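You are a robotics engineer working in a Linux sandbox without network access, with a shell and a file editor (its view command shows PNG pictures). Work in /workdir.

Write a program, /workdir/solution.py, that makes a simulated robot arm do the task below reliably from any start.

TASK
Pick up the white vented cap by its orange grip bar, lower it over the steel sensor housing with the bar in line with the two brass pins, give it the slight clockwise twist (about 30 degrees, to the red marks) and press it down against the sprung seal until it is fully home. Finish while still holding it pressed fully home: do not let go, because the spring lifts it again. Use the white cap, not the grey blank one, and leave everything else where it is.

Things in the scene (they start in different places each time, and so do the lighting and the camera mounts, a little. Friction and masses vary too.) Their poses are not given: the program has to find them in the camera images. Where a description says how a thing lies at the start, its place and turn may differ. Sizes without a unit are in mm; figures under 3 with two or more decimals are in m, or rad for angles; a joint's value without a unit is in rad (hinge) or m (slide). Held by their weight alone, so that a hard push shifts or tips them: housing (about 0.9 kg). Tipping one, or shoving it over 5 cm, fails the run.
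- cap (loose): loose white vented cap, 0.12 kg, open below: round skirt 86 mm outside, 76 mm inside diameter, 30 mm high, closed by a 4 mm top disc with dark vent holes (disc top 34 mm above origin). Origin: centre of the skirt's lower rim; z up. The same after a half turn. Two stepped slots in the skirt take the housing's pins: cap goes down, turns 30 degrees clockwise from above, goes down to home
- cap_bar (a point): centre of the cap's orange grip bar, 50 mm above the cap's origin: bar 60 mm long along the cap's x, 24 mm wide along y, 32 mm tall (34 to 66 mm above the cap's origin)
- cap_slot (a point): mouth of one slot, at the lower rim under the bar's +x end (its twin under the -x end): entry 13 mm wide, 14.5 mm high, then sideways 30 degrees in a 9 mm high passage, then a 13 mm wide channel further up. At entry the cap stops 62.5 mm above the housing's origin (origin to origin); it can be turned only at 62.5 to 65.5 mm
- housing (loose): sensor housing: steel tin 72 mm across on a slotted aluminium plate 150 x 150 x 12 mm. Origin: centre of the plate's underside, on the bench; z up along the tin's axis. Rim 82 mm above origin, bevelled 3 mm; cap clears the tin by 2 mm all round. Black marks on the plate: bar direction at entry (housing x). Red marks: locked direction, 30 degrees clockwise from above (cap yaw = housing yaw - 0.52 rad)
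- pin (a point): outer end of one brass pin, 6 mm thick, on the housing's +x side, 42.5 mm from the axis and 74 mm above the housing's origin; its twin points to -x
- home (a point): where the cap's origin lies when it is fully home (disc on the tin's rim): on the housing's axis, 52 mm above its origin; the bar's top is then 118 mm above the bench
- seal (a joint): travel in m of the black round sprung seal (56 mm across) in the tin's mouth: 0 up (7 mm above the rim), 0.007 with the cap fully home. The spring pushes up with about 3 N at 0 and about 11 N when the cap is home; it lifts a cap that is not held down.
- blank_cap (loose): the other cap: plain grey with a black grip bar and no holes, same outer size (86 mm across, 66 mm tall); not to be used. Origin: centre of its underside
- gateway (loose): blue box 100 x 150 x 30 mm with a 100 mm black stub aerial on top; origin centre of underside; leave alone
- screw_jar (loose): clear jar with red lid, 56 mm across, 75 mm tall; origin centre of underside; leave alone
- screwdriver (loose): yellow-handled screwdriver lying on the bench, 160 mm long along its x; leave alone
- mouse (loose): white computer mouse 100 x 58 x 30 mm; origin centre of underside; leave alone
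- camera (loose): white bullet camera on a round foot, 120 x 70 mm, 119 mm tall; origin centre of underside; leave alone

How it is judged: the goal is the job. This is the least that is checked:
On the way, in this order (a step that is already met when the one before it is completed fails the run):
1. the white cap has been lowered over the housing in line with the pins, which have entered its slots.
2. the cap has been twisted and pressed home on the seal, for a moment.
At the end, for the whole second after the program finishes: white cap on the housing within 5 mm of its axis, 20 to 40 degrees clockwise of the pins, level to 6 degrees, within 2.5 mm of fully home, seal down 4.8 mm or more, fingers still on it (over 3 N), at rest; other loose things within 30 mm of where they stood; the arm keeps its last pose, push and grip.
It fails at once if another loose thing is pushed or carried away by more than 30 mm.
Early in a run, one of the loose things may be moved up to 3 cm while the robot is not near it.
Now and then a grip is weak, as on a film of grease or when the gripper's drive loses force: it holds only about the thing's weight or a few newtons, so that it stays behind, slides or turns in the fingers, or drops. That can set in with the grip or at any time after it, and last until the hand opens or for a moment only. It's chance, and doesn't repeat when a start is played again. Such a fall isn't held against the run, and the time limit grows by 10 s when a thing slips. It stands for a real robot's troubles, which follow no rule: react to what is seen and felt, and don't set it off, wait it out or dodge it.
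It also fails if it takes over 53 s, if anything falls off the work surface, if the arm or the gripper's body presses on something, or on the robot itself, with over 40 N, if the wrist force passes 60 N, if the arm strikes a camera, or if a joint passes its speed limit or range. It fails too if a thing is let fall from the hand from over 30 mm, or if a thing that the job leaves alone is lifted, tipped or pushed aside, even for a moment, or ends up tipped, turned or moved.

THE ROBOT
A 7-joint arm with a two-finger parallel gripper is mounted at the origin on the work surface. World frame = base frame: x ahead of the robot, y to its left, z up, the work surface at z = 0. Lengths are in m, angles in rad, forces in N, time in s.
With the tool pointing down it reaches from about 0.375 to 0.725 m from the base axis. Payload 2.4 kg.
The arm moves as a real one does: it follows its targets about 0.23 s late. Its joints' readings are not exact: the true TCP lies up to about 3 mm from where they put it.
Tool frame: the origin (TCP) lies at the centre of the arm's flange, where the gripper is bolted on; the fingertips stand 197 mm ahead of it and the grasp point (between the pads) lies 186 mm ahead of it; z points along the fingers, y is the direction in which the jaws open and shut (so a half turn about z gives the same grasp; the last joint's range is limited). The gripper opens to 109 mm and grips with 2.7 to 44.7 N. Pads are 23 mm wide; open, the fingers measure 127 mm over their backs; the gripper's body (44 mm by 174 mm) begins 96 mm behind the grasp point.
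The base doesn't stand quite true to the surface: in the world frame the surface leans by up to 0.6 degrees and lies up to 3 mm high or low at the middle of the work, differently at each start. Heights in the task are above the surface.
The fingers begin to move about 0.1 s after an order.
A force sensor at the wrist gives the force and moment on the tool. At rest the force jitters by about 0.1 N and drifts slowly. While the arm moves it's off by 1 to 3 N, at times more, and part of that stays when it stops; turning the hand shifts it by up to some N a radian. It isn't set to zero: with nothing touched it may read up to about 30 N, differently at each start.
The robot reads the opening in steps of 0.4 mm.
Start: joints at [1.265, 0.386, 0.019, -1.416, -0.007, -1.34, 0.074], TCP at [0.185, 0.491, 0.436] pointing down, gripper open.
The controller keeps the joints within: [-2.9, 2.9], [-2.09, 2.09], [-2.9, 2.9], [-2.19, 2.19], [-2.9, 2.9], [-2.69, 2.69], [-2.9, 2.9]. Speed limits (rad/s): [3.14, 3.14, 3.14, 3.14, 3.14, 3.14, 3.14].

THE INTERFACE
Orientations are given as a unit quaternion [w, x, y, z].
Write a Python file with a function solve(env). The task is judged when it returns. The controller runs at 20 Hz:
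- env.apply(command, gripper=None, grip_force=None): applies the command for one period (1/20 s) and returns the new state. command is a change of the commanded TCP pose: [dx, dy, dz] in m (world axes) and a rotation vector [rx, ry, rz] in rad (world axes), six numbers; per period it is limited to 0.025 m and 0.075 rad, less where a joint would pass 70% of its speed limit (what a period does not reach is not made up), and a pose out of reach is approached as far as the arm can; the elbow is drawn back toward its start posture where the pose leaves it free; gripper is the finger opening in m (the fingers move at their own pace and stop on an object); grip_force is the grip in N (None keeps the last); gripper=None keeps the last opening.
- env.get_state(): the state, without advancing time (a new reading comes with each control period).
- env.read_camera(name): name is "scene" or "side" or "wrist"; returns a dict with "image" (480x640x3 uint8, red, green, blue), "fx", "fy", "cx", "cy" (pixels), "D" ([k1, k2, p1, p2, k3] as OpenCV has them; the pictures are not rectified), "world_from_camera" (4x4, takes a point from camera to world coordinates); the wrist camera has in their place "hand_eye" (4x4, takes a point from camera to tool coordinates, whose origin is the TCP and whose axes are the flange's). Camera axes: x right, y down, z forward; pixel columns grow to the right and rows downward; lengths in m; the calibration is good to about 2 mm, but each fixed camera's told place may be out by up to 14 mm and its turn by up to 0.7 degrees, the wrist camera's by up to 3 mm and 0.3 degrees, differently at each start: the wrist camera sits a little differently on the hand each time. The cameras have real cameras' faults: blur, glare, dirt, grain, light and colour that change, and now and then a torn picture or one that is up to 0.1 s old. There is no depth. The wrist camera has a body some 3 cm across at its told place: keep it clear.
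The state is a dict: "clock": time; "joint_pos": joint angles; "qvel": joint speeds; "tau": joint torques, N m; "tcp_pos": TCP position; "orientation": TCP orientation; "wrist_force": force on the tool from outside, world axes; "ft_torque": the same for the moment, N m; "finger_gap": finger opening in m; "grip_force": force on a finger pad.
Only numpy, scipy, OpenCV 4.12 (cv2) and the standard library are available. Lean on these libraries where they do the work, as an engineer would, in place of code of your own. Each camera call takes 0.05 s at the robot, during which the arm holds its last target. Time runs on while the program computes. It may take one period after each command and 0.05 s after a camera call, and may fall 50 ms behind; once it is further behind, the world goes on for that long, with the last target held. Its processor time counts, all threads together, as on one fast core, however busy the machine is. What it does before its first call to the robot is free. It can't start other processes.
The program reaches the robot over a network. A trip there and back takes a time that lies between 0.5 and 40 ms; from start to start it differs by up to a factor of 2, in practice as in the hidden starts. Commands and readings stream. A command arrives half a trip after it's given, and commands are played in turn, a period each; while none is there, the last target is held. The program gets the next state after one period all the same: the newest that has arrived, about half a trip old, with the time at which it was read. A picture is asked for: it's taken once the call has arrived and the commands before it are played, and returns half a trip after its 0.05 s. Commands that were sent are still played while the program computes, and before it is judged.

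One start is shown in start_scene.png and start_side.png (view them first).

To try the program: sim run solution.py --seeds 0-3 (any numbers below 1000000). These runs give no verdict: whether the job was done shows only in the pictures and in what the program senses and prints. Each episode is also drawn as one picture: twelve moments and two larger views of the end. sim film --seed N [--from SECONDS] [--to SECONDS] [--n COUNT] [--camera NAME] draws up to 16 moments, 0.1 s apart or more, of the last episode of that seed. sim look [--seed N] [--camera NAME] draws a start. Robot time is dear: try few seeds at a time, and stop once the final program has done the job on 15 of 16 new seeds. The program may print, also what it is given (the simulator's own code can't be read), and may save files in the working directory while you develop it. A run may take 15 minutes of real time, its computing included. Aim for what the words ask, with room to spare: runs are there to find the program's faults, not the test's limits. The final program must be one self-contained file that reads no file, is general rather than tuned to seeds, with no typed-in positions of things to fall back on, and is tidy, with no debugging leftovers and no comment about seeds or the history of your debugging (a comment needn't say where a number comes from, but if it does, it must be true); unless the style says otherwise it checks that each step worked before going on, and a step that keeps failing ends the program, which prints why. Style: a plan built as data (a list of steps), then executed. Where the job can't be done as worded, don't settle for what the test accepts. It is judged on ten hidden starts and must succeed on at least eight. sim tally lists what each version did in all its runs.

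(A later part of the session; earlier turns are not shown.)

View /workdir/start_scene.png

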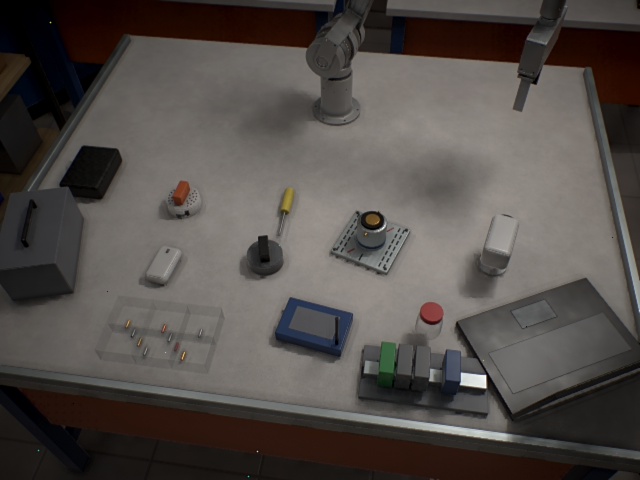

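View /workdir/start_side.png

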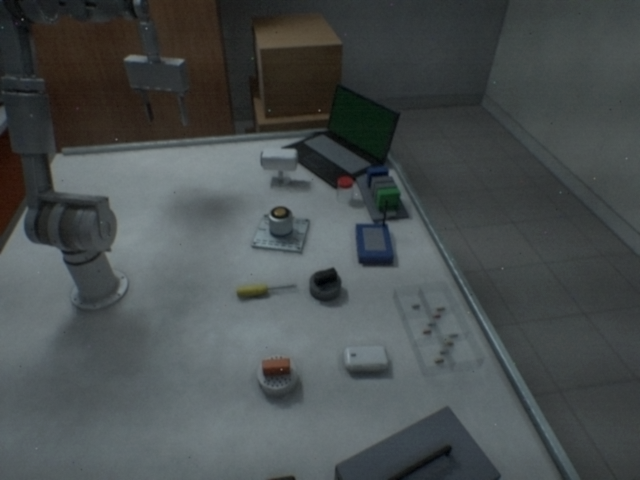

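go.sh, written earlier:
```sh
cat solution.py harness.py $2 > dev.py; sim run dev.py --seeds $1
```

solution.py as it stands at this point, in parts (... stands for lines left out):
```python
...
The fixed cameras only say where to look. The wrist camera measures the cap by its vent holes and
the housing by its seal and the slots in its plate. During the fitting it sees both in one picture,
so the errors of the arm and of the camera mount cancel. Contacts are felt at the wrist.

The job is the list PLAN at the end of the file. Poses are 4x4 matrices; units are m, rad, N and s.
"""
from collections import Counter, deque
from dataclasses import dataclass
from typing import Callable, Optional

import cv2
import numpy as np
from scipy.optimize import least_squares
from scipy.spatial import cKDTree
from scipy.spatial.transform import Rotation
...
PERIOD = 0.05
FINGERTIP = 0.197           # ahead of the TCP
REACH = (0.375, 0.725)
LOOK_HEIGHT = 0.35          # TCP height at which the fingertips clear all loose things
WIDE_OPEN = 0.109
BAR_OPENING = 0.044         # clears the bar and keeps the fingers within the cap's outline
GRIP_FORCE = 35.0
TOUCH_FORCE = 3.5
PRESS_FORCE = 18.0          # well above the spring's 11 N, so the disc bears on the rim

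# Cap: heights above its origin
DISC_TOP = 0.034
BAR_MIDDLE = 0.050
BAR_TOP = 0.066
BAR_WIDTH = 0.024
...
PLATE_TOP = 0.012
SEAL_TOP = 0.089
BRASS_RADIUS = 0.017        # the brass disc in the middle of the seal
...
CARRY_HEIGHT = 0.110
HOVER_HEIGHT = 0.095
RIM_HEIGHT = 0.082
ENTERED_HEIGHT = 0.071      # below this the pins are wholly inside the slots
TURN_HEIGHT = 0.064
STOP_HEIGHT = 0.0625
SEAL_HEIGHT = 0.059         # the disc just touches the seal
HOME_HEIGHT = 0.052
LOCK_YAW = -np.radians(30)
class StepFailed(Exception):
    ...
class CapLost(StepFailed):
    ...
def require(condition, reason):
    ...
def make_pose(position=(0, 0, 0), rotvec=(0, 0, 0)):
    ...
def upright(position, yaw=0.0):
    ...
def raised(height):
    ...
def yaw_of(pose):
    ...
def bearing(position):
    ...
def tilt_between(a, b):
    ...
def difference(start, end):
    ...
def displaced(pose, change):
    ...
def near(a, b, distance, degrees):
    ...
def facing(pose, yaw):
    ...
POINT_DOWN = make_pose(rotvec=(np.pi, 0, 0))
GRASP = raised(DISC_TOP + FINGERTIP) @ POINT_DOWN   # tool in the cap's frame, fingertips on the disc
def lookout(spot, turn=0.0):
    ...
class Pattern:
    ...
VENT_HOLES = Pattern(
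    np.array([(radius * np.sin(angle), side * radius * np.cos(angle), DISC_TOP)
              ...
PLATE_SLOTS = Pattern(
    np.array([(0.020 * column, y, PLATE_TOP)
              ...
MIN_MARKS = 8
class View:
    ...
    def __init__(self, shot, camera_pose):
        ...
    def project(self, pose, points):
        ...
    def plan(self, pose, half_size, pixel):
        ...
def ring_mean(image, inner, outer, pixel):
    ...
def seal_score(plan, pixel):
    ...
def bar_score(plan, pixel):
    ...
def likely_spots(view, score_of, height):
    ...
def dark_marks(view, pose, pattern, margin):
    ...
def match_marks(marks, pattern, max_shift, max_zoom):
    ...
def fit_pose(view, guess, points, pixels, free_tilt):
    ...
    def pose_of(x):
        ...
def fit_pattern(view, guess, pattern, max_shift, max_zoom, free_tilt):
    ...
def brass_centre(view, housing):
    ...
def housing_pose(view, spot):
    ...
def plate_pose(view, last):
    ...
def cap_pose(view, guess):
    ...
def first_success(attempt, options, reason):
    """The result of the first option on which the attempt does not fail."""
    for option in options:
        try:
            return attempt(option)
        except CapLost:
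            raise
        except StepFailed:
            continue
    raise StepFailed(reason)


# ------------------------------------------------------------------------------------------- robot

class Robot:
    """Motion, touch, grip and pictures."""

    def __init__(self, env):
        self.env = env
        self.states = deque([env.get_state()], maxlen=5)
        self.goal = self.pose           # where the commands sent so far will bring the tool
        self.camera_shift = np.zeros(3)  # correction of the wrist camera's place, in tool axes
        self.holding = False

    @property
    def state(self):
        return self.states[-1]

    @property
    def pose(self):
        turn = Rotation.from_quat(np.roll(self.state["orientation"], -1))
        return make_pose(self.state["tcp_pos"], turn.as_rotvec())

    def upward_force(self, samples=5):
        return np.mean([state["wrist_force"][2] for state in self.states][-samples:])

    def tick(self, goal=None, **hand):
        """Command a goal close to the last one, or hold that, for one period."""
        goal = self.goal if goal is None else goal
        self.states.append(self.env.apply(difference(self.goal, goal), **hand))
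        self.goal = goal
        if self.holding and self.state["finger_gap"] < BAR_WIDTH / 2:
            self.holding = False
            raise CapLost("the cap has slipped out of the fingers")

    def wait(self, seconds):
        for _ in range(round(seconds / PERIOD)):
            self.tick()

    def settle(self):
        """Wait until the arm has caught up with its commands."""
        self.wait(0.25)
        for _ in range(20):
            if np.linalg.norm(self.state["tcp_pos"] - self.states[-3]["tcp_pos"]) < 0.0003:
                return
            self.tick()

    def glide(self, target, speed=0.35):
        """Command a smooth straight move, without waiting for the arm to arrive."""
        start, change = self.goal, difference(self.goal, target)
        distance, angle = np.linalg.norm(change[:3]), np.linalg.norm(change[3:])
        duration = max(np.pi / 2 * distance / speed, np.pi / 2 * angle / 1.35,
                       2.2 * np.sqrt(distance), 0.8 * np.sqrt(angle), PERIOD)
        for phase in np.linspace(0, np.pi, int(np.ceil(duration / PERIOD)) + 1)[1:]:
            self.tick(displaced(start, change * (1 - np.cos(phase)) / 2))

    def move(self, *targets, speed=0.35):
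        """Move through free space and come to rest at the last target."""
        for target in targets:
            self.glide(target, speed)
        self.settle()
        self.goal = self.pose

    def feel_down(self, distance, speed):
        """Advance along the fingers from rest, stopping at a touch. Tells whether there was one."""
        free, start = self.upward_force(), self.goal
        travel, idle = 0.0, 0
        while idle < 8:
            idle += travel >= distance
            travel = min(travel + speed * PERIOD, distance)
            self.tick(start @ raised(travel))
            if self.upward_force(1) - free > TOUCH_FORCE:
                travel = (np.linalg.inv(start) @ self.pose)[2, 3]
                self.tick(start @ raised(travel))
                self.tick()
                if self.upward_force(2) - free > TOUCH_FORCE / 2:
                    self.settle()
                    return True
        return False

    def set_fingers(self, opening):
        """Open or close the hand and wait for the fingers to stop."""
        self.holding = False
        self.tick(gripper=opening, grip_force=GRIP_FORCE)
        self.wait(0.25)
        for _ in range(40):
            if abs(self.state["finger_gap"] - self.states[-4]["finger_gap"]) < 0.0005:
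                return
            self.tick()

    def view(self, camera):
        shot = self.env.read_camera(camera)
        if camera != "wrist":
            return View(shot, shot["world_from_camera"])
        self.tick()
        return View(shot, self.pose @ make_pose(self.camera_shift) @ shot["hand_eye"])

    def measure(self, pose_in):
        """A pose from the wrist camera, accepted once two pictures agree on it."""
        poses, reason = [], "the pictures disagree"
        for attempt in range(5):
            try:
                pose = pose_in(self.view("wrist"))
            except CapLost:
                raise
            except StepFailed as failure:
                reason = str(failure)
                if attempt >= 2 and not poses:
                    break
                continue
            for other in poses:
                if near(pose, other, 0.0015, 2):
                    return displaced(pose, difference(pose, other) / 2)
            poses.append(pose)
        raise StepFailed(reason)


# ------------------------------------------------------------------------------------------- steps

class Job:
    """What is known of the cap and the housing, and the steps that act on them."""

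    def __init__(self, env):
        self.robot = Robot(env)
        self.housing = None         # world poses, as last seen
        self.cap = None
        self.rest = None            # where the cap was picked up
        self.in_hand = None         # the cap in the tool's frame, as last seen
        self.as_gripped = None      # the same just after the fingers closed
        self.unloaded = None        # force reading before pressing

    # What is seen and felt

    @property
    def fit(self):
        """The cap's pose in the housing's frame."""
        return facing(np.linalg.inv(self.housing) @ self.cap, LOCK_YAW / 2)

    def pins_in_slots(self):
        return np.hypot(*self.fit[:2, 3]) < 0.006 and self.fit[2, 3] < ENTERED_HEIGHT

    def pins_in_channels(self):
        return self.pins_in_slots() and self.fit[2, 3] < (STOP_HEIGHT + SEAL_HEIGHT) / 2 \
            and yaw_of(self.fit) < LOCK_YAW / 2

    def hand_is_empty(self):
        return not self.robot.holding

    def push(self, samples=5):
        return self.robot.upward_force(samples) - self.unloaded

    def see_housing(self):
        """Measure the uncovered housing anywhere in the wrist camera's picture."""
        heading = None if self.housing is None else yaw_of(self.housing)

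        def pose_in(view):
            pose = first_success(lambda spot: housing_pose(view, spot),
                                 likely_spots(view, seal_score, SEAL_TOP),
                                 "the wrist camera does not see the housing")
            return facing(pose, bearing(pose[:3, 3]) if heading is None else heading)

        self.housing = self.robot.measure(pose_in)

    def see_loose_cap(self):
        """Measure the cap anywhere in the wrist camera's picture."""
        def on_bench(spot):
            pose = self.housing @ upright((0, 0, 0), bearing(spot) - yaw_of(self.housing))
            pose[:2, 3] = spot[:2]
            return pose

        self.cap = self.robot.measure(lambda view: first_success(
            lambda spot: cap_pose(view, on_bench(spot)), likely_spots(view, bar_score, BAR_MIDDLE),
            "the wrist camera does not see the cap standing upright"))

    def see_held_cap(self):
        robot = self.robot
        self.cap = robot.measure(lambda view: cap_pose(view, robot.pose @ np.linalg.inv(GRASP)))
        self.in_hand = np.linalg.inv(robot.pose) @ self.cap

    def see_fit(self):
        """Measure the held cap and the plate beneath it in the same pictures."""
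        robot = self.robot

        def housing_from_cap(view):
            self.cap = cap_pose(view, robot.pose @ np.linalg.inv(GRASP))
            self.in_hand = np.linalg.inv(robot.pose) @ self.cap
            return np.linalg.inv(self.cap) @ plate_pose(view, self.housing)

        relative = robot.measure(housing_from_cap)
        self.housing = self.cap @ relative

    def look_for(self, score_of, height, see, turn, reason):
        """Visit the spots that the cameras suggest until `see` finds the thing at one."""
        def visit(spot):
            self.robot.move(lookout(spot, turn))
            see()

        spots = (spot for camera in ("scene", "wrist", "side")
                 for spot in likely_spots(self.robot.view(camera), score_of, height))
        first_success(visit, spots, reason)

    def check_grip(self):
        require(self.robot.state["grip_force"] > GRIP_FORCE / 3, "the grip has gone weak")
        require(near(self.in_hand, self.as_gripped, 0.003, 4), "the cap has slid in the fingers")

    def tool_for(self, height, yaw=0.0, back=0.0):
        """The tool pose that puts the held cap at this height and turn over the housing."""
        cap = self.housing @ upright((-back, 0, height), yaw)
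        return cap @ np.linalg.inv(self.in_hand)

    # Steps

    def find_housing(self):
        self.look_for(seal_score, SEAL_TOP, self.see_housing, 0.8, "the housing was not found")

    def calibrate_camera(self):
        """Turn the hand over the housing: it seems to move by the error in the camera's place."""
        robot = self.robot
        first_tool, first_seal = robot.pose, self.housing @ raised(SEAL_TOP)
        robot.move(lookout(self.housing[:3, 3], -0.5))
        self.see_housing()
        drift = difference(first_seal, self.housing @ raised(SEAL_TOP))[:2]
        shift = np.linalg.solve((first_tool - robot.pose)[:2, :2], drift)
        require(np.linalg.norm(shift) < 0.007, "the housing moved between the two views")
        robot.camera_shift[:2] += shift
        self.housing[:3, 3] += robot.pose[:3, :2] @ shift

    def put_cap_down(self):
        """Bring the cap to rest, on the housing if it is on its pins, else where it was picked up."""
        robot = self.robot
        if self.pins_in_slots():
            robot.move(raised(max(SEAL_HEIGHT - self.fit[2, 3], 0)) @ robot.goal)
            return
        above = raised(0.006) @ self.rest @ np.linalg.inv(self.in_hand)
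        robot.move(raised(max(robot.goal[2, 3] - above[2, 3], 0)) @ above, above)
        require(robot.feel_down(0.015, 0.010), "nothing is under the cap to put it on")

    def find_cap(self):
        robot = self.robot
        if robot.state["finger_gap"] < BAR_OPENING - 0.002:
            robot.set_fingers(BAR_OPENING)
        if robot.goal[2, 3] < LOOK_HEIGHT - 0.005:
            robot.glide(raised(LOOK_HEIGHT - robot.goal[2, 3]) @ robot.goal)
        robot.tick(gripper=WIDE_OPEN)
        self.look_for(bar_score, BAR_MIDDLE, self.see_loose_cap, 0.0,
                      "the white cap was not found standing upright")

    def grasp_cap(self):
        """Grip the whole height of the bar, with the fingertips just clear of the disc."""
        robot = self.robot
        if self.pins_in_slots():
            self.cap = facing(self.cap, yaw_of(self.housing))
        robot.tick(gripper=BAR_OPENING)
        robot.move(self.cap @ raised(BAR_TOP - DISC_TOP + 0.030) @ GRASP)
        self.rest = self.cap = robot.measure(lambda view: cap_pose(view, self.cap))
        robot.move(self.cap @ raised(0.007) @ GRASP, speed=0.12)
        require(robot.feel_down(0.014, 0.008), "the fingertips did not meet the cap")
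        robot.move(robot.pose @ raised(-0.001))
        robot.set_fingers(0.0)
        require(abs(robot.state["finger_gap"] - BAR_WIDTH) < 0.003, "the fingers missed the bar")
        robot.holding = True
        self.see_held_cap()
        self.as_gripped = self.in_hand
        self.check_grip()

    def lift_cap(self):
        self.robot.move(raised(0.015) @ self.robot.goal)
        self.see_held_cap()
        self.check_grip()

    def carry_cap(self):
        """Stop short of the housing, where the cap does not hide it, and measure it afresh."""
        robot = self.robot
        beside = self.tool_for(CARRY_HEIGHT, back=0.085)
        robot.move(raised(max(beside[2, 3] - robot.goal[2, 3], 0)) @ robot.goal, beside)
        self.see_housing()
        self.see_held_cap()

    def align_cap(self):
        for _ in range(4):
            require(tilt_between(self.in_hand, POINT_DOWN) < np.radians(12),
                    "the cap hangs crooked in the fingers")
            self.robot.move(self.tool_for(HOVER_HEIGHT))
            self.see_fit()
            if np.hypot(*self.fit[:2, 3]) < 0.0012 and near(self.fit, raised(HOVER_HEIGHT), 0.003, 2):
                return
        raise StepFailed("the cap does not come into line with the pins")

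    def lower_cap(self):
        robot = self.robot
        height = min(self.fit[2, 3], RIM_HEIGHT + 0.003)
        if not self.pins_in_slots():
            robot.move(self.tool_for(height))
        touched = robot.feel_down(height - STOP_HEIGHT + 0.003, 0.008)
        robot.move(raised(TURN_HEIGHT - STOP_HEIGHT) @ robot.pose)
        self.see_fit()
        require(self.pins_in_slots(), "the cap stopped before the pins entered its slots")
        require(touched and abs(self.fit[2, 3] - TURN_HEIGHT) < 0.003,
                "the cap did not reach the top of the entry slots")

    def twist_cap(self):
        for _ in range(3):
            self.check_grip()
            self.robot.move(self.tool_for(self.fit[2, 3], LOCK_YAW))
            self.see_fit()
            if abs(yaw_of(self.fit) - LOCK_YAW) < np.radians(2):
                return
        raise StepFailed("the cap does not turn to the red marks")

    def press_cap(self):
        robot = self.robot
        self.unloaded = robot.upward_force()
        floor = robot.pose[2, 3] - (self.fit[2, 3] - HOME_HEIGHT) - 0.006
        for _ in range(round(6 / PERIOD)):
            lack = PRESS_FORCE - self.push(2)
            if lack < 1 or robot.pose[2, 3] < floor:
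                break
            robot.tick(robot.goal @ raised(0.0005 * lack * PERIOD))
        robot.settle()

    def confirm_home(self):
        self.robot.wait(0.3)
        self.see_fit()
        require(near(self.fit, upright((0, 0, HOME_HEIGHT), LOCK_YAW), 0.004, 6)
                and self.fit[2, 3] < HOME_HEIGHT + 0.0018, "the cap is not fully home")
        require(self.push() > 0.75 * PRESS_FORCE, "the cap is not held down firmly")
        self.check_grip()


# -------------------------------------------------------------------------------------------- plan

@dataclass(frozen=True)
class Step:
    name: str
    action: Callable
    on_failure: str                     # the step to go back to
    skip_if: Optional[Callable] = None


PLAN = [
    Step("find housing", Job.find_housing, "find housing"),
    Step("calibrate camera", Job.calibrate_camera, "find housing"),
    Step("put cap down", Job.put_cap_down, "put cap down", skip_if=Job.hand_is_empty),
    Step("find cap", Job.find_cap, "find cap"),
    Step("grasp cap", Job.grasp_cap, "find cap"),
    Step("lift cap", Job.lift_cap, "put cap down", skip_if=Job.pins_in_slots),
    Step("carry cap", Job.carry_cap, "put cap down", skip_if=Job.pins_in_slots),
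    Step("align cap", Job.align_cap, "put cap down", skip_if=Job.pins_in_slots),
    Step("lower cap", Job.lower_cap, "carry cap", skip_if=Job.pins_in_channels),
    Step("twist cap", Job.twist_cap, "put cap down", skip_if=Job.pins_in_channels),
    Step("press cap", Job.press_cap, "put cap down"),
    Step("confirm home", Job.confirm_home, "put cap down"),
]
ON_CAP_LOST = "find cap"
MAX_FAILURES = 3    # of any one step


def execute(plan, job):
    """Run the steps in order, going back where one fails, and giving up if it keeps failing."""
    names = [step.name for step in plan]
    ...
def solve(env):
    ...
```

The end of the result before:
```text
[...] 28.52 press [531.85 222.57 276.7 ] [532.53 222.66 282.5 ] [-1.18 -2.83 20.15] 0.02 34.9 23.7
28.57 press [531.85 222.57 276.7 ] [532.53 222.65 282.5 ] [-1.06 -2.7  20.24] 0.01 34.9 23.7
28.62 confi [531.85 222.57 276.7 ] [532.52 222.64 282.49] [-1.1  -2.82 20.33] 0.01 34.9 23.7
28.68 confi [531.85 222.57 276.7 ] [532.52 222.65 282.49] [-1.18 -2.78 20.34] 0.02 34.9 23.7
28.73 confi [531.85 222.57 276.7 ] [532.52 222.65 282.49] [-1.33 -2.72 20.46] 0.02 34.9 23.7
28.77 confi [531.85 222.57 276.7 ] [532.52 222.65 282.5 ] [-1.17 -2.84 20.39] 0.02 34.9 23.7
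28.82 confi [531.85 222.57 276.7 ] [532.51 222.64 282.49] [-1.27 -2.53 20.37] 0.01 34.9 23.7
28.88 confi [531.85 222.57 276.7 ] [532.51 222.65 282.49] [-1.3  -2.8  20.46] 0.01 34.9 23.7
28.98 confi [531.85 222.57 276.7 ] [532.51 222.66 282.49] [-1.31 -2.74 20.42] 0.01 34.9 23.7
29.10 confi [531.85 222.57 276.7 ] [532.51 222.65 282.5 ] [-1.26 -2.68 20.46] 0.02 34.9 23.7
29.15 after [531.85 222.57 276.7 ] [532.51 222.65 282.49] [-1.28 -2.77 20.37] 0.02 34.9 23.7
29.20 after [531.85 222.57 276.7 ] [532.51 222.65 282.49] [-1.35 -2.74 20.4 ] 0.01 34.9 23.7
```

```bash
cd /workdir; python3 - <<'E'
s=open('solution.py').read()
def rep(a,b):
    global s
    assert s.count(a)==1,a
    s=s.replace(a,b)
def between(a,b,new):
    global s
    i=s.index(a);j=s.index(b,i);s=s[:i]+new+s[j:]
rep("PRESS_FORCE = 18.0 ","PRESS_FORCE = 17.0 ")
rep("        self.unloaded = None  ","        self.within_grasp = False   # the released cap still stands between the fingers\n        self.unloaded = None  ")
rep("""    def push(self""","""    def hand_is_open(self):
        return self.robot.state["finger_gap"] > BAR_OPENING - 0.002

    def cap_is_within_grasp(self):
        return self.within_grasp

    def push(self""")
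rep("GRIP_FORCE / 3","GRIP_FORCE / 2")
between("    def put_cap_down","    def lift_cap",'''    def put_cap_down(self):
        """Bring the cap to rest: on the housing if it is on the pins, else where it was picked up."""
        robot = self.robot
        if self.pins_in_slots():
            if self.fit[2, 3] < SEAL_HEIGHT:
                robot.move(raised(SEAL_HEIGHT - self.fit[2, 3]) @ robot.pose)
        elif not near(robot.pose @ self.in_hand, self.rest, 0.005, 10):
            above = raised(0.005) @ self.rest @ np.linalg.inv(self.in_hand)
            robot.move(raised(max(robot.goal[2, 3] - above[2, 3], 0)) @ above, above)
            require(robot.feel_down(0.020, 0.010), "nothing is under the cap to put it on")

    def open_hand(self):
        self.robot.set_fingers(BAR_OPENING)
        with suppress(StepFailed):
            self.see_held_cap()
            self.within_grasp = near(self.cap @ GRASP, self.robot.pose, 0.030, 15)

    def find_cap(self):
        robot = self.robot
        robot.glide(raised(max(LOOK_HEIGHT - robot.goal[2, 3], 0)) @ robot.goal)
        robot.tick(gripper=WIDE_OPEN)
        self.look_for(bar_score, BAR_MIDDLE, self.see_loose_cap, 0.0,
                      "the white cap was not found standing upright")

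    def reach_for_cap(self):
        robot = self.robot
        if self.pins_in_slots():
            self.cap = self.housing @ self.fit
        robot.tick(gripper=BAR_OPENING)
        robot.move(self.cap @ raised(BAR_TOP - DISC_TOP + 0.025) @ GRASP)
        self.cap = robot.measure(lambda view: cap_pose(view, self.cap))

    def grip_cap(self):
        """Grip the whole height of the bar, with the fingertips down on the disc."""
        robot = self.robot
        self.within_grasp = False
        robot.move(self.cap @ raised(0.006) @ GRASP, speed=0.12)
        require(robot.feel_down(0.014, 0.008), "the fingertips did not meet the cap")
        robot.glide(robot.goal @ raised(-0.001))
        robot.set_fingers(0.0)
        require(abs(robot.state["finger_gap"] - BAR_WIDTH) < 0.003, "the fingers missed the bar")
        robot.holding = True
        self.see_held_cap()
        self.rest, self.as_gripped = self.cap, self.in_hand
        self.check_grip()

''')
between("    def lower_cap","    def press_cap",'''    def lower_cap(self):
        """Go down until the pins are level with the middle of the sideways passages."""
        robot = self.robot
        if not self.pins_in_slots():
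            robot.move(self.tool_for(RIM_HEIGHT + 0.003))
        for _ in range(2):
            drop = robot.goal[2, 3] - self.tool_for(TURN_HEIGHT)[2, 3]
            blocked = drop > 0 and robot.feel_down(drop, 0.010)
            self.see_fit()
            if self.pins_in_slots() and self.fit[2, 3] < TURN_HEIGHT + 0.001:
                return
            require(not blocked, "the cap caught on the rim or the pins")
        raise StepFailed("the cap does not go down over the pins")

    def twist_cap(self):
        robot = self.robot
        for _ in range(3):
            self.check_grip()
            robot.glide(self.tool_for(TURN_HEIGHT, LOCK_YAW), turn_speed=0.7)
            robot.settle()
            robot.wait(0.2)
            self.see_fit()
            if abs(yaw_of(self.fit) - LOCK_YAW) < np.radians(2):
                return
        raise StepFailed("the cap does not turn to the red marks")

''')
rep("def glide(self, target, speed=0.35):","def glide(self, target, speed=0.35, turn_speed=1.35):")
rep("angle / 1.35","angle / turn_speed")
rep("from dataclasses","from contextlib import suppress\nfrom dataclasses")
between('    Step("find cap"','    Step("lift cap"','''    Step("open hand", Job.open_hand, "open hand", skip_if=Job.hand_is_open),
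    Step("find cap", Job.find_cap, "find cap", skip_if=Job.cap_is_within_grasp),
    Step("reach for cap", Job.reach_for_cap, "find cap", skip_if=Job.cap_is_within_grasp),
    Step("grip cap", Job.grip_cap, "open hand"),
''')
rep('ON_CAP_LOST = "find cap"','ON_CAP_LOST = "open hand"')
open('solution.py','w').write(s)
E
sed -i "s/'grasp cap'/'grip cap','reach for cap','open hand','put cap down'/g" harness.py; sh go.sh 4-7
```

```text
seed 4: ran (30.26 s)
  peaks (forces smoothed over 0.04 s; joint_speed as a share of its limit): {'wrist_N': 24.66, 'joint_speed': 0.37}
  printed:
    key 81147
      3.0 find housing F[-8.1 -0.2 -2.4] g0/109.0 H[525.6 182.4   0.7   0.1  -0.1 -23.9]
      5.7 calibrate ca F[-7.8  1.2 -2.3] g0/109.0 H[525.  182.3   0.8   0.1  -0.3 -23.9] e[-0.6 -0.4  0. ]
      8.0 find cap     F[-7.9  1.4 -2.9] g0/109.0 C[710.  -49.8   0.1   0.1  -0.3 -19.7]
      9.6 reach for ca F[-7.4  1.3 -2. ] g0/43.8 C[709.5 -50.8  -0.4   0.1  -0.3 -19.7]
     12.5 grip cap     F[-7.2  1.6  4.6] g40/23.7 C[709.6 -52.6   0.3   0.2  -0.2 -19.6] ih[ 0.4  0.3 -4.3 -0.   0.   0.1]
     13.6 lift cap     F[-7.6  1.7 -3.8] g39/23.7 ih[ 0.4  0.3 -4.4  0.   0.   0.1]
     17.0 carry cap    F[-7.5  1.3 -3.7] g39/23.7 H[525.  182.9   0.5   0.1  -0.3 -23.9] ih[ 0.4  0.2 -4.5  0.   0.   0.1]
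     19.2 align cap    F[-7.6  1.6 -3.7] g39/23.7 H[525.2 182.1   0.7   0.1  -0.3 -23.9] ih[ 0.4  0.2 -4.4 -0.   0.   0.1] fit[ 0.1  0.1 94.7  0.   0.   0. ]
     22.8 lower cap    F[-7.6  1.7 -3.5] g39/23.7 H[525.3 182.    0.7   0.2  -0.3 -23.9] ih[ 0.4  0.2 -4.4  0.  -0.   0.1] fit[ 0.3 -0.4 63.8 -0.   0.  -0.1]
     24.7 twist cap    F[-6.7  1.9 -3.9] g39/23.7 H[525.9 181.6   0.6   0.1  -0.3 -24. ] ih[ 0.3  0.2 -4.4 -0.  -0.   0.1] fit[ -0.5   0.6  62.7   0.    0.  -29.9]
     27.4 press cap    F[-11.5   1.6  17.8] g41/23.7 ih[ 0.3  0.2 -4.4 -0.  -0.   0.1]
     27.9 confirm home F[-12.9   1.2  21.7] g42/23.7 H[525.5 181.8   0.8   0.1  -0.3 -24. ] ih[ 0.4  0.2 -4.3  0.   0.   0.1] fit[  0.1   0.4  51.7  -0.1  -0.  -29.9]
    The cap is home, turned 30 degrees clockwise and held down with 25 N.
    after 25.2
seed 5: ran (33.07 s)
  peaks (forces smoothed over 0.04 s; joint_speed as a share of its limit): {'wrist_N': 22.98, 'joint_speed': 0.39}
  printed:
    key 15476
      4.2 find housing F[ 1.8 -8.3 -1.4] g0/109.0 H[658.3 155.9  -1.   -0.3  -0.7 -12.4]
      7.0 calibrate ca F[ 3.1 -8.7 -1.7] g0/109.0 H[656.3 154.5  -1.3  -0.1  -0.6 -12.4] e[-2.1 -0.8  0. ]
     10.1 find cap     F[ 3.6 -8.7 -1.4] g0/109.0 C[ 425.3 -259.5   -5.5   -0.1   -0.6  -42.2]
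     11.9 reach for ca F[ 3.1 -9.4 -1.5] g0/43.8 C[ 424.8 -260.5   -5.    -0.1   -0.6  -42.3]
     15.1 grip cap     F[ 2.9 -9.2  6. ] g38/23.7 C[ 424.5 -260.6   -5.2   -0.1   -0.6  -42.3] ih[-0.7 -0.  -3.3 -0.  -0.  -0.1]
     16.2 lift cap     F[ 3.1 -9.4 -2.8] g37/23.7 ih[-0.7 -0.  -3.4  0.   0.  -0.1]
     19.9 carry cap    F[ 3.3 -8.9 -2.6] g37/23.7 H[656.3 154.7  -1.2  -0.2  -0.7 -12.5] ih[-0.7 -0.1 -3.4 -0.   0.  -0.1]
     21.6 align cap    F[ 3.2 -8.8 -2.6] g37/23.7 H[656.4 154.2  -1.5  -0.2  -0.7 -12.5] ih[-0.7 -0.  -3.4  0.   0.  -0.1] fit[-0.2  1.1 95.2  0.  -0.   0. ]
     25.1 lower cap    F[ 3.2 -8.9 -2.7] g37/23.7 H[656.4 154.2  -1.3  -0.2  -0.7 -12.4] ih[-0.7 -0.  -3.4 -0.   0.  -0.1] fit[ 0.  -0.2 63.6  0.   0.  -0.1]
     27.0 twist cap    F[ 3.3 -9.3 -2.7] g37/23.7 H[656.7 153.9  -1.5  -0.2  -0.7 -12.6] ih[-0.7 -0.1 -3.5 -0.   0.  -0.1] fit[ -0.7   0.4  62.8   0.1   0.  -29.9]
     30.2 press cap    F[-1.5 -9.8 16.7] g39/23.7 ih[-0.7 -0.1 -3.5 -0.   0.  -0.1]
     30.8 confirm home F[-2.9 -9.9 20.2] g39/23.7 H[656.4 154.1  -1.3  -0.2  -0.7 -12.5] ih[-0.6 -0.  -3.2 -0.   0.  -0.1] fit[ -0.   -0.1  52.   -0.1  -0.  -29.9]
    The cap is home, turned 30 degrees clockwise and held down with 22 N.
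    after 23.3
seed 6: ran (31.62 s)
  peaks (forces smoothed over 0.04 s; joint_speed as a share of its limit): {'wrist_N': 24.12, 'joint_speed': 0.37}
  printed:
    key 35575
      3.0 find housing F[-3.9  9.4  1.1] g0/109.0 H[520.2 231.2   5.2   0.2  -0.3  -7.3]
      5.4 calibrate ca F[-3.   7.4  1.1] g0/109.0 H[519.5 232.8   5.8   0.2  -0.5  -7.2] e[ 0.8 -1.1  0. ]
      8.7 find cap     F[-2.8  7.1  1.5] g0/109.0 C[ 526.  -235.3    4.9    0.2   -0.5  -18.2]
     10.4 reach for ca F[-3.1  7.   1.1] g0/43.8 C[ 526.1 -235.6    4.3    0.2   -0.5  -18.2]
     13.9 grip cap     F[-2.8  7.6  9.9] g41/23.7 C[ 527.3 -233.9    4.7    0.2   -0.4  -18. ] ih[-0.2  0.2  0.5 -0.  -0.   0. ]
     15.0 lift cap     F[-2.9  7.1 -0.4] g39/23.7 ih[-0.3  0.2  0.3  0.  -0.   0. ]
     18.9 carry cap    F[-2.7  7.2 -0.3] g39/23.7 H[519.6 233.4   5.2   0.2  -0.5  -7.2] ih[-0.2  0.2  0.5 -0.   0.   0. ]
     20.6 align cap    F[-3.   7.4 -0.2] g39/23.7 H[519.7 232.8   5.2   0.2  -0.5  -7.1] ih[-0.2  0.2  0.4 -0.   0.   0.1] fit[-0.3  1.  94.8  0.  -0.   0.1]
     24.2 lower cap    F[-2.6  7.2 -0.4] g39/23.7 H[519.9 232.5   5.4   0.2  -0.5  -7.2] ih[-0.3  0.2  0.3  0.   0.   0. ] fit[-0.5  0.6 63.4  0.   0.  -0. ]
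     26.0 twist cap    F[-3.3  6.7 -0.3] g39/23.7 H[520.1 232.1   4.8   0.2  -0.5  -7.2] ih[-0.4  0.1  0.  -0.   0.   0.1] fit[ -0.4   0.6  63.    0.    0.1 -29.9]
     28.8 press cap    F[-7.4  5.9 20.2] g41/23.7 ih[-0.4  0.1  0.  -0.   0.   0.1]
     29.3 confirm home F[-8.9  5.4 24.5] g42/23.7 H[519.9 232.    5.1   0.2  -0.5  -7.2] ih[-0.3  0.1  0.3  0.   0.   0.1] fit[  0.1   0.4  52.1  -0.    0.  -29.9]
    The cap is home, turned 30 degrees clockwise and held down with 24 N.
    after 24.8
seed 7: ran (36.83 s)
  peaks (forces smoothed over 0.04 s; joint_speed as a share of its limit): {'wrist_N': 24.61, 'joint_speed': 0.45}
  printed:
    key 19238
      2.4 find housing F[ 1.6 -6.   0.6] g0/109.0 H[433.1 249.5   2.5  -0.2  -0.5 -15.7]
      5.0 calibrate ca F[ 1.7 -7.4  1. ] g0/109.0 H[456.  258.5   2.8  -0.1  -0.7 -15.6] e[0. 0. 0.]
    'calibrate camera' failed: the housing moved between the two views. Going back to 'find housing'.
      7.1 find housing F[ 1.7 -6.5  0.8] g0/109.0 H[456.2 257.5   3.2  -0.3  -0.5 -15.4]
      9.2 calibrate ca F[ 1.9 -7.3  0.4] g0/109.0 H[456.6 257.8   2.6  -0.1  -0.7 -15.9] e[0.2 0.6 0. ]
     12.7 find cap     F[ 1.4 -7.6  0.7] g0/109.0 C[ 574.5 -178.7   -0.2   -0.1   -0.7   42. ]
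     15.1 reach for ca F[ 2.1 -7.1  0.5] g0/43.8 C[ 574.7 -179.1    0.1   -0.1   -0.7   41.9]
     18.4 grip cap     F[ 2.  -7.1 -0.2] g35/23.7 C[ 574.3 -179.5    0.5   -0.1   -0.7   42. ] ih[-0.9  0.2 -1.5  0.  -0.   0.1]
     19.5 lift cap     F[ 2.  -6.9 -0.9] g35/23.7 ih[-0.8  0.1 -1.4  0.  -0.   0.2]
     23.6 carry cap    F[ 1.5 -8.  -0.3] g35/23.7 H[456.2 258.6   2.4  -0.1  -0.8 -15.7] ih[-0.8 -0.1 -1.3 -0.  -0.   0.1]
     25.8 align cap    F[ 1.3 -7.8 -0. ] g35/23.7 H[456.5 257.7   3.   -0.1  -0.8 -15.6] ih[-0.8 -0.1 -1.3 -0.   0.   0.1] fit[ 0.3  0.1 94.2  0.   0.1  0. ]
     29.4 lower cap    F[ 1.6 -7.6 -0.2] g35/23.7 H[456.6 257.6   3.1  -0.1  -0.8 -15.6] ih[-0.8 -0.1 -1.3 -0.  -0.   0.1] fit[ 0.  -0.  63.7 -0.  -0.  -0. ]
     31.3 twist cap    F[ 1.1 -8.1 -0.4] g35/23.7 H[457.  257.7   2.8  -0.1  -0.8 -15.7] ih[-0.8 -0.1 -1.4  0.   0.   0.1] fit[ -0.7  -0.1  62.8   0.1   0.1 -30. ]
     34.0 press cap    F[-4.2 -9.8 22.4] g35/23.7 ih[-0.8 -0.1 -1.4  0.   0.   0.1]
     34.5 confirm home F[ -4.9 -10.1  24.6] g35/23.7 H[456.6 257.6   3.   -0.1  -0.8 -15.6] ih[-0.8 -0.  -1.3  0.   0.   0.2] fit[  0.1   0.1  52.    0.    0.  -30. ]
    The cap is home, turned 30 degrees clockwise and held down with 25 N.
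    after 24.9
seed 4 drawn, picture: /workdir/pics/film_9_4.png
seed 5 drawn, picture: /workdir/pics/film_9_5.png
seed 6 drawn, picture: /workdir/pics/film_9_6.png
seed 7 drawn, picture: /workdir/pics/film_9_7.png
4 run
```

```bash
cd /workdir; sed -i 's/feel_down(0.014, 0.008)/feel_down(0.018, 0.008)/; s/PRESS_FORCE = 17.0/PRESS_FORCE = 16.0/' solution.py; sh go.sh 8-13 > o.txt; grep -Ev "find housing F|reach for|find cap  |press cap|drawn" o.txt | cut -c1-190
```

```text
seed 8: ran (33.6 s)
  peaks (forces smoothed over 0.04 s; joint_speed as a share of its limit): {'wrist_N': 25.75, 'joint_speed': 0.39}
  printed:
    key 1532
      5.4 calibrate ca F[-0.9  3.   5.6] g0/109.0 H[448.2 121.8   0.5   0.1  -0.2  16.1] e[0.8 1.  0. ]
     14.0 grip cap     F[-1.1  4.  12.6] g40/23.7 C[ 562.9 -353.1    0.8    0.1   -0.1  -15.8] ih[ 0.3 -0.2 -1.4 -0.  -0.  -0.2]
     15.2 lift cap     F[-0.9  3.6  4.5] g38/23.7 ih[ 0.3 -0.2 -1.5  0.  -0.  -0.2]
     19.4 carry cap    F[-1.2  2.1  4.9] g38/23.7 H[448.6 121.8   0.8  -0.1  -0.1  16.3] ih[ 0.3 -0.2 -1.2  0.   0.  -0.2]
     22.5 align cap    F[-1.   2.3  4.6] g38/23.7 H[448.6 121.5   0.6  -0.1  -0.1  16.4] ih[ 0.3 -0.2 -1.2  0.  -0.  -0.2] fit[ 0.2 -0.2 94.8 -0.  -0.  -0.1]
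     26.1 lower cap    F[-1.3  2.2  4.7] g38/23.7 H[448.4 121.7   0.4  -0.1  -0.1  16.3] ih[ 0.3 -0.2 -1.2  0.   0.  -0.2] fit[ 0.  -0.4 63.8  0.   0.   0.1]
     28.0 twist cap    F[-1.   3.5  4.7] g38/23.7 H[448.6 121.6   0.1  -0.1  -0.1  16.2] ih[ 0.3 -0.2 -1.4  0.  -0.  -0.2] fit[ -0.2   0.4  63.2   0.1   0.  -29.9]
     31.3 confirm home F[-6.1  2.7 31. ] g40/23.7 H[448.4 121.7   0.5  -0.1  -0.1  16.3] ih[ 0.2 -0.2 -1.3  0.  -0.  -0.1] fit[  0.3  -0.1  51.9  -0.    0.  -30. ]
    The cap is home, turned 30 degrees clockwise and held down with 25 N.
    after 25.9
seed 9: ran (31.57 s)
  peaks (forces smoothed over 0.04 s; joint_speed as a share of its limit): {'wrist_N': 23.47, 'joint_speed': 0.38}
  printed:
    key 35636
      5.7 calibrate ca F[-4.9 -3.3 -5.4] g0/109.0 H[525.7  66.    0.8  -0.    0.3  15.9] e[-0.3 -2.2  0. ]
     14.6 grip cap     F[-3.9 -3.2 -6.9] g35/23.7 C[ 357.  -292.6    2.7   -0.1    0.3   30.7] ih[-1.2  0.9 -1.5 -0.   0.   0.1]
     15.6 lift cap     F[-3.9 -3.4 -6.7] g35/23.7 ih[-1.2  1.1 -1.4  0.  -0.   0.1]
     18.9 carry cap    F[-4.4 -3.3 -6.6] g35/23.7 H[525.5  66.7   0.7  -0.1   0.1  15.8] ih[-1.3  0.9 -1.5 -0.   0.   0.1]
     20.5 align cap    F[-4.5 -3.4 -7. ] g35/23.7 H[525.3  66.4  -0.1  -0.1   0.1  15.9] ih[-1.3  1.  -1.5  0.   0.   0.1] fit[ 0.2  0.7 95.6  0.  -0.  -0. ]
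     24.0 lower cap    F[-4.2 -3.5 -6.6] g35/23.7 H[525.3  66.2  -0.   -0.1   0.1  15.9] ih[-1.3  1.  -1.6  0.   0.   0.1] fit[ 0.   0.  63.6  0.  -0.  -0. ]
     25.9 twist cap    F[-5.1 -3.7 -6.9] g35/23.7 H[526.   66.1   0.1  -0.1   0.1  15.7] ih[-1.2  0.9 -1.5  0.  -0.   0.1] fit[ -0.5   0.6  62.8   0.1   0.  -29.8]
     29.3 confirm home F[-10.8  -3.8  17.3] g35/23.7 H[525.8  66.1   0.4  -0.1   0.1  15.8] ih[-1.2  0.9 -1.3 -0.  -0.   0.1] fit[ -0.1   0.1  51.8  -0.    0.2 -29.8]
    The cap is home, turned 30 degrees clockwise and held down with 23 N.
    after 23.9
seed 10: ran (32.82 s)
  peaks (forces smoothed over 0.04 s; joint_speed as a share of its limit): {'wrist_N': 23.01, 'joint_speed': 0.38}
  printed:
    key 23279
      5.8 calibrate ca F[ 2.8 12.6  6.9] g0/109.0 H[537.8 250.    1.    0.1  -0.6 -20.1] e[1.7 2.3 0. ]
     14.3 grip cap     F[ 2.1 12.4  7.3] g38/23.7 C[ 613.3 -183.8   -1.1    0.2   -0.6   23.9] ih[ 0.8 -0.3 -3.7  0.  -0.   0. ]
     15.5 lift cap     F[ 2.5 12.5  5.3] g37/23.7 ih[ 1.  -0.4 -3.8 -0.  -0.   0.1]
     19.5 carry cap    F[ 2.9 12.4  5.6] g37/23.7 H[537.8 250.2   0.9   0.   -0.6 -20.1] ih[ 1.  -0.5 -3.7 -0.  -0.   0.1]
     21.5 align cap    F[ 3.2 12.5  5.4] g37/23.7 H[538.2 250.    0.8  -0.   -0.6 -20. ] ih[ 1.  -0.4 -3.7  0.  -0.   0.1] fit[ 0.3 -0.3 94.9  0.   0.  -0.2]
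     25.1 lower cap    F[ 3.2 12.3  5.8] g37/23.7 H[537.6 249.6   0.6  -0.   -0.6 -20.1] ih[ 1.  -0.5 -3.8 -0.  -0.   0.1] fit[ 0.9  1.  63.9 -0.1 -0.1  0.1]
     26.9 twist cap    F[ 3.3 12.   5.4] g37/23.7 H[537.9 249.5   0.9  -0.   -0.6 -20.2] ih[ 1.1 -0.5 -3.5 -0.   0.   0.1] fit[ -0.5   0.2  62.4   0.1   0.1 -29.9]
     30.5 confirm home F[-2.  11.1 29.2] g39/23.7 H[537.9 249.5   1.   -0.   -0.6 -20.1] ih[ 1.2 -0.5 -3.3  0.  -0.   0. ] fit[  0.2   0.1  52.2  -0.1  -0.  -30. ]
    The cap is home, turned 30 degrees clockwise and held down with 23 N.
    after 23.6
seed 11: ran (32.06 s)
  peaks (forces smoothed over 0.04 s; joint_speed as a share of its limit): {'wrist_N': 24.11, 'joint_speed': 0.38}
  printed:
    key 53667
      5.5 calibrate ca F[-6.3  4.1 -4.1] g0/109.0 H[468.7 200.   -4.6  -0.4   0.  -27.1] e[ 2.3 -1.4  0. ]
     14.0 grip cap     F[-6.4  4.8  4.2] g43/23.7 C[ 414.  -338.    -3.3   -0.3    0.   -28.5] ih[-0.2  0.3 -2.8 -0.  -0.  -0.1]
     15.2 lift cap     F[-6.2  4.5 -5.3] g41/23.7 ih[-0.3  0.3 -3.   0.   0.  -0.1]
     19.4 carry cap    F[-6.2  4.6 -5.7] g41/23.7 H[468.6 199.8  -5.3  -0.2   0.  -27.1] ih[ 0.1  0.  -3.  -0.   0.  -0.1]
     21.0 align cap    F[-6.5  4.5 -5.5] g41/23.7 H[468.4 200.7  -4.7  -0.2   0.  -26.9] ih[-0.3  0.3 -3.  -0.   0.  -0.1] fit[ 0.1 -0.2 94.4  0.  -0.  -0.2]
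     24.5 lower cap    F[-5.5  3.2 -4.8] g42/23.7 H[468.6 200.3  -4.8  -0.2   0.  -27.1] ih[-0.2  0.2 -3.   0.   0.  -0.1] fit[-1.6  1.3 63.8 -0.   0.   0.4]
     26.4 twist cap    F[-6.2  4.6 -5.5] g41/23.7 H[469.1 200.1  -5.   -0.2   0.  -27.2] ih[-0.2  0.2 -2.9 -0.  -0.  -0.1] fit[ -0.9   0.3  63.1   0.1   0.  -29.9]
     29.8 confirm home F[-11.    2.9  19.6] g43/23.7 H[468.7 200.4  -4.7  -0.2   0.  -27.1] ih[-0.3  0.3 -2.8  0.   0.  -0. ] fit[  0.    0.1  51.8  -0.    0.1 -29.8]
    The cap is home, turned 30 degrees clockwise and held down with 25 N.
    after 25.0
seed 12: ran (35.17 s)
  peaks (forces smoothed over 0.04 s; joint_speed as a share of its limit): {'wrist_N': 23.04, 'joint_speed': 0.37}
  printed:
    key 28638
      5.5 calibrate ca F[ 2.9  9.7 -2.3] g0/109.0 H[552.4 188.3   2.3  -0.5  -0.2 -18.6] e[-0.9  0.3  0. ]
     13.4 grip cap     F[ 2.7 10.2  6.6] g12/24.1 C[ 594.6 -137.2    3.9   -0.5   -0.1  -10.8] ih[-0.3 -0.2 -0.2 -0.  -0.  -0.1]
    'grip cap' failed: the grip has gone weak. Going back to 'open hand'.
     14.1 open hand    F[ 2.9 11.7  8.2] g5/43.8 C[ 593.6 -144.5    4.    -0.6   -0.3  -10.9]
     17.2 grip cap     F[3.5 9.6 0.7] g38/23.7 C[ 591.5 -142.6    4.    -0.5   -0.3  -10.8] ih[-1.9 -0.2 -0.4  0.   0.  -0.1]
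     18.5 lift cap     F[ 2.7  9.8 -3. ] g37/23.7 ih[-1.9 -0.2 -0.3  0.  -0.  -0.1]
     22.5 carry cap    F[ 3.   9.9 -3.3] g37/23.7 H[552.  188.6   1.9  -0.4  -0.3 -18.5] ih[-1.9 -0.2 -0.2  0.   0.  -0.1]
     23.9 align cap    F[ 3.  10.1 -3.3] g37/23.7 H[552.3 188.1   2.1  -0.4  -0.3 -18.6] ih[-1.9 -0.2 -0.3  0.   0.  -0.1] fit[-0.6  0.6 94.7 -0.  -0.   0.1]
     27.5 lower cap    F[ 3.   9.9 -3.1] g37/23.7 H[552.2 187.9   2.1  -0.4  -0.3 -18.6] ih[-1.9 -0.2 -0.3  0.  -0.  -0.1] fit[ 0.2 -0.1 63.7  0.   0.  -0. ]
     29.3 twist cap    F[ 3.1  9.7 -3. ] g37/23.7 H[552.6 187.7   2.1  -0.4  -0.3 -18.6] ih[-1.8 -0.2 -0.2  0.  -0.  -0.1] fit[ -0.5   0.   62.7   0.1   0.1 -29.9]
     32.9 confirm home F[-2.1  8.1 20.2] g37/23.7 H[552.5 187.8   2.2  -0.4  -0.3 -18.5] ih[-1.8 -0.2  0.   0.  -0.  -0. ] fit[  0.2  -0.1  52.1  -0.1   0.1 -29.9]
    The cap is home, turned 30 degrees clockwise and held down with 23 N.
    after 23.1
seed 13: ran (35.37 s)
  peaks (forces smoothed over 0.04 s; joint_speed as a share of its limit): {'wrist_N': 22.35, 'joint_speed': 0.38}
  printed:
    key 17699
      5.3 calibrate ca F[-0.4 16.9  4.5] g0/109.0 H[535.3 232.8   2.4   0.   -0.3 -13.7] e[0. 0. 0.]
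    'calibrate camera' failed: the housing moved between the two views. Going back to 'find housing'.
      9.4 calibrate ca F[-0.4 16.7  4.2] g0/109.0 H[535.8 234.3   1.9   0.1  -0.2 -13.9] e[ 0.1 -1.3  0. ]
     18.0 grip cap     F[-0.3 16.6 10.8] g36/23.7 C[554.  -74.8   1.1  -0.   -0.2 -39.4] ih[-1.2 -0.5 -0.7 -0.  -0.  -0.1]
     19.1 lift cap     F[ 0.4 16.6  3. ] g36/23.7 ih[-1.3 -0.5 -0.8  0.   0.  -0.1]
     22.3 carry cap    F[-0.  16.6  3.5] g30/24.1 H[535.2 234.4   2.4   0.1  -0.2 -13.8] ih[-1.2 -0.5 -0.8 -0.   0.  -0.1]
     24.1 align cap    F[-0.5 16.6  2.8] g30/24.1 H[535.3 234.1   2.7   0.1  -0.2 -13.7] ih[-1.3 -0.5 -0.8 -0.  -0.  -0.1] fit[-0.5  0.7 94.6  0.  -0.  -0.1]
     27.6 lower cap    F[-0.1 16.7  3.3] g30/24.1 H[535.2 233.9   2.2   0.1  -0.2 -13.7] ih[-1.3 -0.5 -0.8 -0.  -0.  -0.1] fit[-0.3  0.5 64.2  0.   0.   0.1]
     29.5 twist cap    F[ 0.4 16.4  3.1] g30/24.1 H[535.3 233.7   2.3   0.1  -0.2 -13.8] ih[-1.2 -0.5 -0.7 -0.   0.  -0.1] fit[ -0.3   0.3  62.7   0.1   0.1 -29.9]
     33.1 confirm home F[-4.1 15.  25.8] g30/24.1 H[535.  233.7   2.4   0.1  -0.2 -13.8] ih[-1.8 -0.5 -0.6 -0.   0.  -0. ] fit[  0.4   0.   51.8  -0.1   0.  -29.9]
    The cap is home, turned 30 degrees clockwise and held down with 22 N.
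    after 23.1
6 run
```

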